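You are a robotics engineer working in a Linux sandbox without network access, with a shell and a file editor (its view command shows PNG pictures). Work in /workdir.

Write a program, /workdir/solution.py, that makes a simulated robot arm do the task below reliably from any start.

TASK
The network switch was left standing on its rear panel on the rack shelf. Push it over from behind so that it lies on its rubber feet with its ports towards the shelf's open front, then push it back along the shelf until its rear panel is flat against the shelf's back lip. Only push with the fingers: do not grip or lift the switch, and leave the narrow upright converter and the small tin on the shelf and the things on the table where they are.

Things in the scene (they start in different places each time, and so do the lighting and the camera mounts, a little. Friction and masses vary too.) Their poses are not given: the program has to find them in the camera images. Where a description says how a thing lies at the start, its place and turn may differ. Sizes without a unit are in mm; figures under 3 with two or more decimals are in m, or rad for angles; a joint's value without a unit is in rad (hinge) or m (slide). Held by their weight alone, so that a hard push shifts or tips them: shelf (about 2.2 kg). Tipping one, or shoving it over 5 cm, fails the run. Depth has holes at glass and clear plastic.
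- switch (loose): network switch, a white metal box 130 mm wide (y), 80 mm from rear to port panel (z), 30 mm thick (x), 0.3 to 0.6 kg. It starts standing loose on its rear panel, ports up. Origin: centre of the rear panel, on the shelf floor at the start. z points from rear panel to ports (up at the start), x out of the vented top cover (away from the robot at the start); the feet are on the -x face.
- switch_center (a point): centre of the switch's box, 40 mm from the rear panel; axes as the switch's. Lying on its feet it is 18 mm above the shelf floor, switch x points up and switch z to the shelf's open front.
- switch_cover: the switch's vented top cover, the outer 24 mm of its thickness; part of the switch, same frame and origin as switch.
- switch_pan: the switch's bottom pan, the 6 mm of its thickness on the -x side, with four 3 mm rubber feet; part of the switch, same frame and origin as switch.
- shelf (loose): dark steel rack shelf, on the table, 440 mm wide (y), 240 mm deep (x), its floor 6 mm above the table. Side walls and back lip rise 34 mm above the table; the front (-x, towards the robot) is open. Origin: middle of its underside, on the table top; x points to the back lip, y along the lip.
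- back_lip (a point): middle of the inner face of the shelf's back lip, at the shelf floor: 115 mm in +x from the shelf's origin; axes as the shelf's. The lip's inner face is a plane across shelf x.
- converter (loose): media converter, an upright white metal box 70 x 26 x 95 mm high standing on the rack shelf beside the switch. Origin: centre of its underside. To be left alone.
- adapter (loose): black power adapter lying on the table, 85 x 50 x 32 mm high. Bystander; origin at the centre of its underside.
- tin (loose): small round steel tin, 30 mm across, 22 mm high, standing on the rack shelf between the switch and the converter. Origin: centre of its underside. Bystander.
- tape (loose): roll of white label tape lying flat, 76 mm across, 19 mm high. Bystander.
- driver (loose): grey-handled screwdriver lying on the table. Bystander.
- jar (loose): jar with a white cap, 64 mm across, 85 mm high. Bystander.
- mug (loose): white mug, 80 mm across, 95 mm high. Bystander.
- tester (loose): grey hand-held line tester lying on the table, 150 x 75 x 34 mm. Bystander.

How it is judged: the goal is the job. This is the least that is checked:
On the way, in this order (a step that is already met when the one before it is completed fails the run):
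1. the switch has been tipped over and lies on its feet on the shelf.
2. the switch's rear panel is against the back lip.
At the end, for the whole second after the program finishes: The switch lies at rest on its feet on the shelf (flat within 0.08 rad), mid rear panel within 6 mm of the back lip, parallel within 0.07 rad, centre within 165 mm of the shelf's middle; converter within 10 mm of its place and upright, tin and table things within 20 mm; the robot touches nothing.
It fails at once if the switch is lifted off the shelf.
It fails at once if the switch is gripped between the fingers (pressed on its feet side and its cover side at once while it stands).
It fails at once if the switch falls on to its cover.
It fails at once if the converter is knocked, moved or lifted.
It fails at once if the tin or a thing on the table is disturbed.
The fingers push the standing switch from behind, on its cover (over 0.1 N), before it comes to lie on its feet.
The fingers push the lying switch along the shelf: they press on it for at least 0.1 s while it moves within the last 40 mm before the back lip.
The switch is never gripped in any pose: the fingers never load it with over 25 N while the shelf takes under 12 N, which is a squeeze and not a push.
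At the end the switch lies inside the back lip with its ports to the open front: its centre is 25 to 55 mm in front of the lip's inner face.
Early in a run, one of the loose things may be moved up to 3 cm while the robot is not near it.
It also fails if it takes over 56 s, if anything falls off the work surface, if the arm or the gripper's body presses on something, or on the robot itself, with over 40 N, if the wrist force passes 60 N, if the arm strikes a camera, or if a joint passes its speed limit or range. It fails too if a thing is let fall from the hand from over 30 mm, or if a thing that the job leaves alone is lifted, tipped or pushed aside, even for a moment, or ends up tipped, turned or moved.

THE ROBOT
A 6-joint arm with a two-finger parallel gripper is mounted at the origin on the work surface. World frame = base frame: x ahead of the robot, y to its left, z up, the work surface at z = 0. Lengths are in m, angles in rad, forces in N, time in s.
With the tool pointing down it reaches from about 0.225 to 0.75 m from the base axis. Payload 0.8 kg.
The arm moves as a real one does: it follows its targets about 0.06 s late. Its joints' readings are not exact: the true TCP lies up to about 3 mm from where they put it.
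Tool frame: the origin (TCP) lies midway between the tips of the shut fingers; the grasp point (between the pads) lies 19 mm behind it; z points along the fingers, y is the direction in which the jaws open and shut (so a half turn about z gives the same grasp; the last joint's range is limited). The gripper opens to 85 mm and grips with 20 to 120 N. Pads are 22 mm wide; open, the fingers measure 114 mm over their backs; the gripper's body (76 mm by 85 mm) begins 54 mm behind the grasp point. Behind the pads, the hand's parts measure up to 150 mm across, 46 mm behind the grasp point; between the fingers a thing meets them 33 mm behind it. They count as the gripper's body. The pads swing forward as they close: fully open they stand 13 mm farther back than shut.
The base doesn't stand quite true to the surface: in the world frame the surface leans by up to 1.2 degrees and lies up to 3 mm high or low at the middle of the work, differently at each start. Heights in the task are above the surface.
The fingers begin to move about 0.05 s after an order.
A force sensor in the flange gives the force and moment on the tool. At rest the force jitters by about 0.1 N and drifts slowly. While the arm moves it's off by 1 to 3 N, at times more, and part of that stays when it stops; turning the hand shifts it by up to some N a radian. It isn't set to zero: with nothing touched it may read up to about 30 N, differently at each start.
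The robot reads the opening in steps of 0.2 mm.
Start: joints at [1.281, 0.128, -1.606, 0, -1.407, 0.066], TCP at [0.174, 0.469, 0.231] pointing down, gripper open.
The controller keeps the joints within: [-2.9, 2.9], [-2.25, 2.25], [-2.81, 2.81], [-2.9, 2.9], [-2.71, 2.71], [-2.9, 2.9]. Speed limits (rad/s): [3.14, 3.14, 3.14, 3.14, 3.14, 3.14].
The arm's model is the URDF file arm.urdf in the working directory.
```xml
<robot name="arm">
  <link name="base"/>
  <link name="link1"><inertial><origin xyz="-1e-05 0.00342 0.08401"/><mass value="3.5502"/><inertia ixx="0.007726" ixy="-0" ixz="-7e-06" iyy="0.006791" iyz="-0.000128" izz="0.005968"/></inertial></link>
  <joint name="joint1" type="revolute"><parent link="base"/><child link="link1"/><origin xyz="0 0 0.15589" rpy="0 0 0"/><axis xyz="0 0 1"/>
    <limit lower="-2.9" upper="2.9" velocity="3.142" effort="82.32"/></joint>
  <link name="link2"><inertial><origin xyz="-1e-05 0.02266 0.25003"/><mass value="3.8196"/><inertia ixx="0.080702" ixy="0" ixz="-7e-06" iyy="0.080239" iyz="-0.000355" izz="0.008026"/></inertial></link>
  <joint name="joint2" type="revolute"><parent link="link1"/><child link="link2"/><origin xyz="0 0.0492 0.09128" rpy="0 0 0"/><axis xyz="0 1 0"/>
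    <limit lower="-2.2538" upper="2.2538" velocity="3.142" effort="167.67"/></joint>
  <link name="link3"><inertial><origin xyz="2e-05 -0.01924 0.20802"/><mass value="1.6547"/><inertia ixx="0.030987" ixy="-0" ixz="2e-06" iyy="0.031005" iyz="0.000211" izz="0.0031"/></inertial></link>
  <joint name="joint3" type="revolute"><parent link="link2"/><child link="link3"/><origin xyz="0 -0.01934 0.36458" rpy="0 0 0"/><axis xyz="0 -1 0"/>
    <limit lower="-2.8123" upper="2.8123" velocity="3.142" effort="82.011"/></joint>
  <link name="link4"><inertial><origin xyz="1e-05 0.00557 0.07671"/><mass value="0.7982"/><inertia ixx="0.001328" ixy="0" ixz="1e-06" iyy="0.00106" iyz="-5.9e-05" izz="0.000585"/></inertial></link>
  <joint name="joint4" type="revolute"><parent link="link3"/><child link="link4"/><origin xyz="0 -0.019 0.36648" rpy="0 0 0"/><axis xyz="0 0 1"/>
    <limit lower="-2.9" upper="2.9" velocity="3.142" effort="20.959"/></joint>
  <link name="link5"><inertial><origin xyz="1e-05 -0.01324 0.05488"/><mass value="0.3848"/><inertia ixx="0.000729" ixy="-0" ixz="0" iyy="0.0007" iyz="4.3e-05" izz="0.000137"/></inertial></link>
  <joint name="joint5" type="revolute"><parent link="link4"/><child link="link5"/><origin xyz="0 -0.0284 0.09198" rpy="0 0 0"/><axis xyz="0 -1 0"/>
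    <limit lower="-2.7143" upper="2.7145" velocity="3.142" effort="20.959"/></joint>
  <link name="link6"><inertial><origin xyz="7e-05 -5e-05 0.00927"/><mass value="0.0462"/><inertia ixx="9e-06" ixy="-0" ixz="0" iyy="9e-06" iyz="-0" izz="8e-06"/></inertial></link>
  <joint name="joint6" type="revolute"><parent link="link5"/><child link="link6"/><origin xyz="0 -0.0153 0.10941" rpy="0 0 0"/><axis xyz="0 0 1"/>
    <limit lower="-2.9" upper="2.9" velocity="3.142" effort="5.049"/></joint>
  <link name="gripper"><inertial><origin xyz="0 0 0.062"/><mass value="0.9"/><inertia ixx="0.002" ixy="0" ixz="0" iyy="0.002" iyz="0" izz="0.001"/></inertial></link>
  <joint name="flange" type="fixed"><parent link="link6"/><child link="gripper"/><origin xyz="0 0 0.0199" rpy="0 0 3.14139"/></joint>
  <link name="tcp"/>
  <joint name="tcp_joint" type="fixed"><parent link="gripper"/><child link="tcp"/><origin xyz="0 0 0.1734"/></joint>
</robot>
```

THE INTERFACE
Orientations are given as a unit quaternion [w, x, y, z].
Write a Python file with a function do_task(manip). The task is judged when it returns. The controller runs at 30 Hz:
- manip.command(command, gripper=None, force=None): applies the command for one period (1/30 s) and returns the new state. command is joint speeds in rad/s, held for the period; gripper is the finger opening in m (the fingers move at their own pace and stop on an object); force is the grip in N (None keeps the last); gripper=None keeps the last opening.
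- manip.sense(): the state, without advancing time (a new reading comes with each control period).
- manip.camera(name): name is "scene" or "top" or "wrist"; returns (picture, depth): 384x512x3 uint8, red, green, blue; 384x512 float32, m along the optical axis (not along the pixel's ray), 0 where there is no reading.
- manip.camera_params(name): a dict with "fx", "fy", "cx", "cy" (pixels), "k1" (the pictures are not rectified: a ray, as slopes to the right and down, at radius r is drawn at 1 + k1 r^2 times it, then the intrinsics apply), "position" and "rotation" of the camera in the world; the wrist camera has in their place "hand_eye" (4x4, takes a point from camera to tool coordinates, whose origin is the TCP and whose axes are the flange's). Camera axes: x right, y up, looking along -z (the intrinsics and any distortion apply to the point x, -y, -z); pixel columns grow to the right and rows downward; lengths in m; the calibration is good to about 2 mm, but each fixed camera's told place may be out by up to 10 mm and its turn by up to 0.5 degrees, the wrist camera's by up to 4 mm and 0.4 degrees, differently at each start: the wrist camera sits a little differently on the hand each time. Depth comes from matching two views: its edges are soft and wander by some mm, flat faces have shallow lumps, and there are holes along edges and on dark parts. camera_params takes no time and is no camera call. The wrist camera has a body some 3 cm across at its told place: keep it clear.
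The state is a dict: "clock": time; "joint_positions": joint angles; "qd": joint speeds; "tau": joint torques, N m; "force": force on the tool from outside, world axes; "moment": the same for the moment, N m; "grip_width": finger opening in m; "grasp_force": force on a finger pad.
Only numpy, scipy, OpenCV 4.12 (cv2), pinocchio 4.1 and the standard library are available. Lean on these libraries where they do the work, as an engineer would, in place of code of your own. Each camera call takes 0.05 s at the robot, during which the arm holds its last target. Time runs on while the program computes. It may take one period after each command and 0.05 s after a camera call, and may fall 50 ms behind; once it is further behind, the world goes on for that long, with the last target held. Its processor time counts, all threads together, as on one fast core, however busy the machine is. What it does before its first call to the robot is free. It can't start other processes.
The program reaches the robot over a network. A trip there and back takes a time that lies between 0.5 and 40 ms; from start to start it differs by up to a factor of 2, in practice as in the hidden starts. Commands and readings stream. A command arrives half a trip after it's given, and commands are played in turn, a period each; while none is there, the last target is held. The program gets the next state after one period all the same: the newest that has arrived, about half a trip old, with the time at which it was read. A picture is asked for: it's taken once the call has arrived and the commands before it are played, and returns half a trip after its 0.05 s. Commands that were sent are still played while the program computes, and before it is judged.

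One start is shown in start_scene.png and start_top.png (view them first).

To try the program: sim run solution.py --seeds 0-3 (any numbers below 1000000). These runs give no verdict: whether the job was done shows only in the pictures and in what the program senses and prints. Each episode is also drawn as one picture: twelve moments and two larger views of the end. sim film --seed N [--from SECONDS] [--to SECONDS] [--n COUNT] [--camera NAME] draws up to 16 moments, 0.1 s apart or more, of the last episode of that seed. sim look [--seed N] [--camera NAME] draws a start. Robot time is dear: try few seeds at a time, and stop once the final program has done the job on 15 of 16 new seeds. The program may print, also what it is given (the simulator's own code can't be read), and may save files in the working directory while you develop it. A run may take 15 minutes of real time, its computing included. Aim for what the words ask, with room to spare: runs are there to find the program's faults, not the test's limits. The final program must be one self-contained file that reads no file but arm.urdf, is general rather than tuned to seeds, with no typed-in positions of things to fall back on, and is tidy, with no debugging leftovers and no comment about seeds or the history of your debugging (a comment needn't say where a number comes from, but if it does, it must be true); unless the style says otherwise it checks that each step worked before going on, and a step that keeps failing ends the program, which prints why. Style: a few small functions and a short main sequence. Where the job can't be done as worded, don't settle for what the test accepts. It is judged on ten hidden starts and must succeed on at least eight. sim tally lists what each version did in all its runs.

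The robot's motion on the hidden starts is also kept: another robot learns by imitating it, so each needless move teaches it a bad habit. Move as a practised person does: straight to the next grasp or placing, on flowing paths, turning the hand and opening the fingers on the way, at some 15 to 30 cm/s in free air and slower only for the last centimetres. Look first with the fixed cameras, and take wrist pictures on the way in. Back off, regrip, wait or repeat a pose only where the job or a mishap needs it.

View /workdir/start_scene.png

View /workdir/start_top.png

```bash
cd /workdir; ls -la; sim --help; sim run --help; sim look --help; sim film --help; cat arm.urdf | head -50; nproc
```

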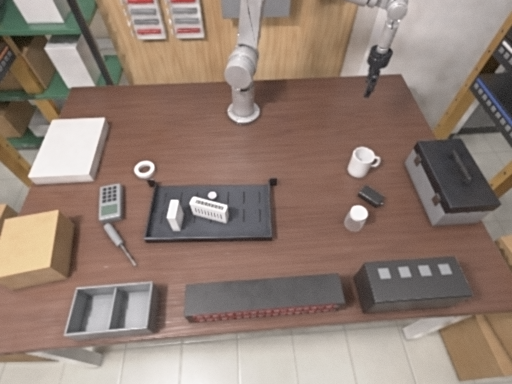

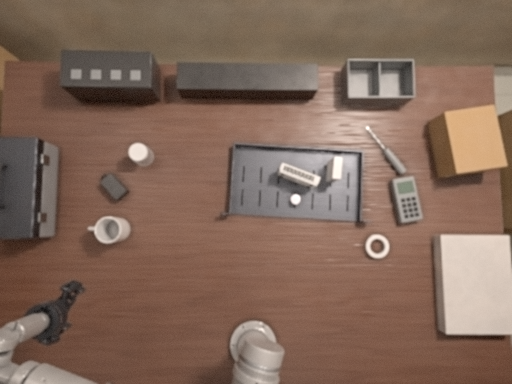

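```text
total 532
drwxr-xr-x  3 agent agent   4096 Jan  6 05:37 .
drwxr-xr-x 23 root  root    4096 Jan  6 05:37 ..
-rw-r--r--  1 agent agent   3029 Jan  1  1970 arm.urdf
drwxr-xr-x  2 agent agent   4096 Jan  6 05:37 pics
-rw-r--r--  1 agent agent 272332 Jan  1  1970 start_scene.png
-rw-r--r--  1 agent agent 253863 Jan  1  1970 start_top.png
usage: sim [-h] {run,look,film,tally} ...

positional arguments:
  {run,look,film,tally}

options:
  -h, --help            show this help message and exit
usage: sim run [-h] [--seeds SEEDS] [--film] program

positional arguments:
  program

options:
  -h, --help     show this help message and exit
  --seeds SEEDS
  --film
usage: sim look [-h] [--seed SEED] [--camera CAMERA]

options:
  -h, --help       show this help message and exit
  --seed SEED
  --camera CAMERA
usage: sim film [-h] [--seed SEED] [--from START] [--to STOP] [--n N]
                [--camera CAMERA]

options:
  -h, --help       show this help message and exit
  --seed SEED
  --from START
  --to STOP
  --n N
  --camera CAMERA
<robot name="arm">
  <link name="base"/>
  <link name="link1"><inertial><origin xyz="-1e-05 0.00342 0.08401"/><mass value="3.5502"/><inertia ixx="0.007726" ixy="-0" ixz="-7e-06" iyy="0.006791" iyz="-0.000128" izz="0.005968"/></inertial></link>
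  <joint name="joint1" type="revolute"><parent link="base"/><child link="link1"/><origin xyz="0 0 0.15589" rpy="0 0 0"/><axis xyz="0 0 1"/>
    <limit lower="-2.9" upper="2.9" velocity="3.142" effort="82.32"/></joint>
  <link name="link2"><inertial><origin xyz="-1e-05 0.02266 0.25003"/><mass value="3.8196"/><inertia ixx="0.080702" ixy="0" ixz="-7e-06" iyy="0.080239" iyz="-0.000355" izz="0.008026"/></inertial></link>
  <joint name="joint2" type="revolute"><parent link="link1"/><child link="link2"/><origin xyz="0 0.0492 0.09128" rpy="0 0 0"/><axis xyz="0 1 0"/>
    <limit lower="-2.2538" upper="2.2538" velocity="3.142" effort="167.67"/></joint>
  <link name="link3"><inertial><origin xyz="2e-05 -0.01924 0.20802"/><mass value="1.6547"/><inertia ixx="0.030987" ixy="-0" ixz="2e-06" iyy="0.031005" iyz="0.000211" izz="0.0031"/></inertial></link>
  <joint name="joint3" type="revolute"><parent link="link2"/><child link="link3"/><origin xyz="0 -0.01934 0.36458" rpy="0 0 0"/><axis xyz="0 -1 0"/>
    <limit lower="-2.8123" upper="2.8123" velocity="3.142" effort="82.011"/></joint>
  <link name="link4"><inertial><origin xyz="1e-05 0.00557 0.07671"/><mass value="0.7982"/><inertia ixx="0.001328" ixy="0" ixz="1e-06" iyy="0.00106" iyz="-5.9e-05" izz="0.000585"/></inertial></link>
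  <joint name="joint4" type="revolute"><parent link="link3"/><child link="link4"/><origin xyz="0 -0.019 0.36648" rpy="0 0 0"/><axis xyz="0 0 1"/>
    <limit lower="-2.9" upper="2.9" velocity="3.142" effort="20.959"/></joint>
  <link name="link5"><inertial><origin xyz="1e-05 -0.01324 0.05488"/><mass value="0.3848"/><inertia ixx="0.000729" ixy="-0" ixz="0" iyy="0.0007" iyz="4.3e-05" izz="0.000137"/></inertial></link>
  <joint name="joint5" type="revolute"><parent link="link4"/><child link="link5"/><origin xyz="0 -0.0284 0.09198" rpy="0 0 0"/><axis xyz="0 -1 0"/>
    <limit lower="-2.7143" upper="2.7145" velocity="3.142" effort="20.959"/></joint>
  <link name="link6"><inertial><origin xyz="7e-05 -5e-05 0.00927"/><mass value="0.0462"/><inertia ixx="9e-06" ixy="-0" ixz="0" iyy="9e-06" iyz="-0" izz="8e-06"/></inertial></link>
  <joint name="joint6" type="revolute"><parent link="link5"/><child link="link6"/><origin xyz="0 -0.0153 0.10941" rpy="0 0 0"/><axis xyz="0 0 1"/>
    <limit lower="-2.9" upper="2.9" velocity="3.142" effort="5.049"/></joint>
  <link name="gripper"><inertial><origin xyz="0 0 0.062"/><mass value="0.9"/><inertia ixx="0.002" ixy="0" ixz="0" iyy="0.002" iyz="0" izz="0.001"/></inertial></link>
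  <joint name="flange" type="fixed"><parent link="link6"/><child link="gripper"/><origin xyz="0 0 0.0199" rpy="0 0 3.14139"/></joint>
  <link name="tcp"/>
  <joint name="tcp_joint" type="fixed"><parent link="gripper"/><child link="tcp"/><origin xyz="0 0 0.1734"/></joint>
</robot>4
```

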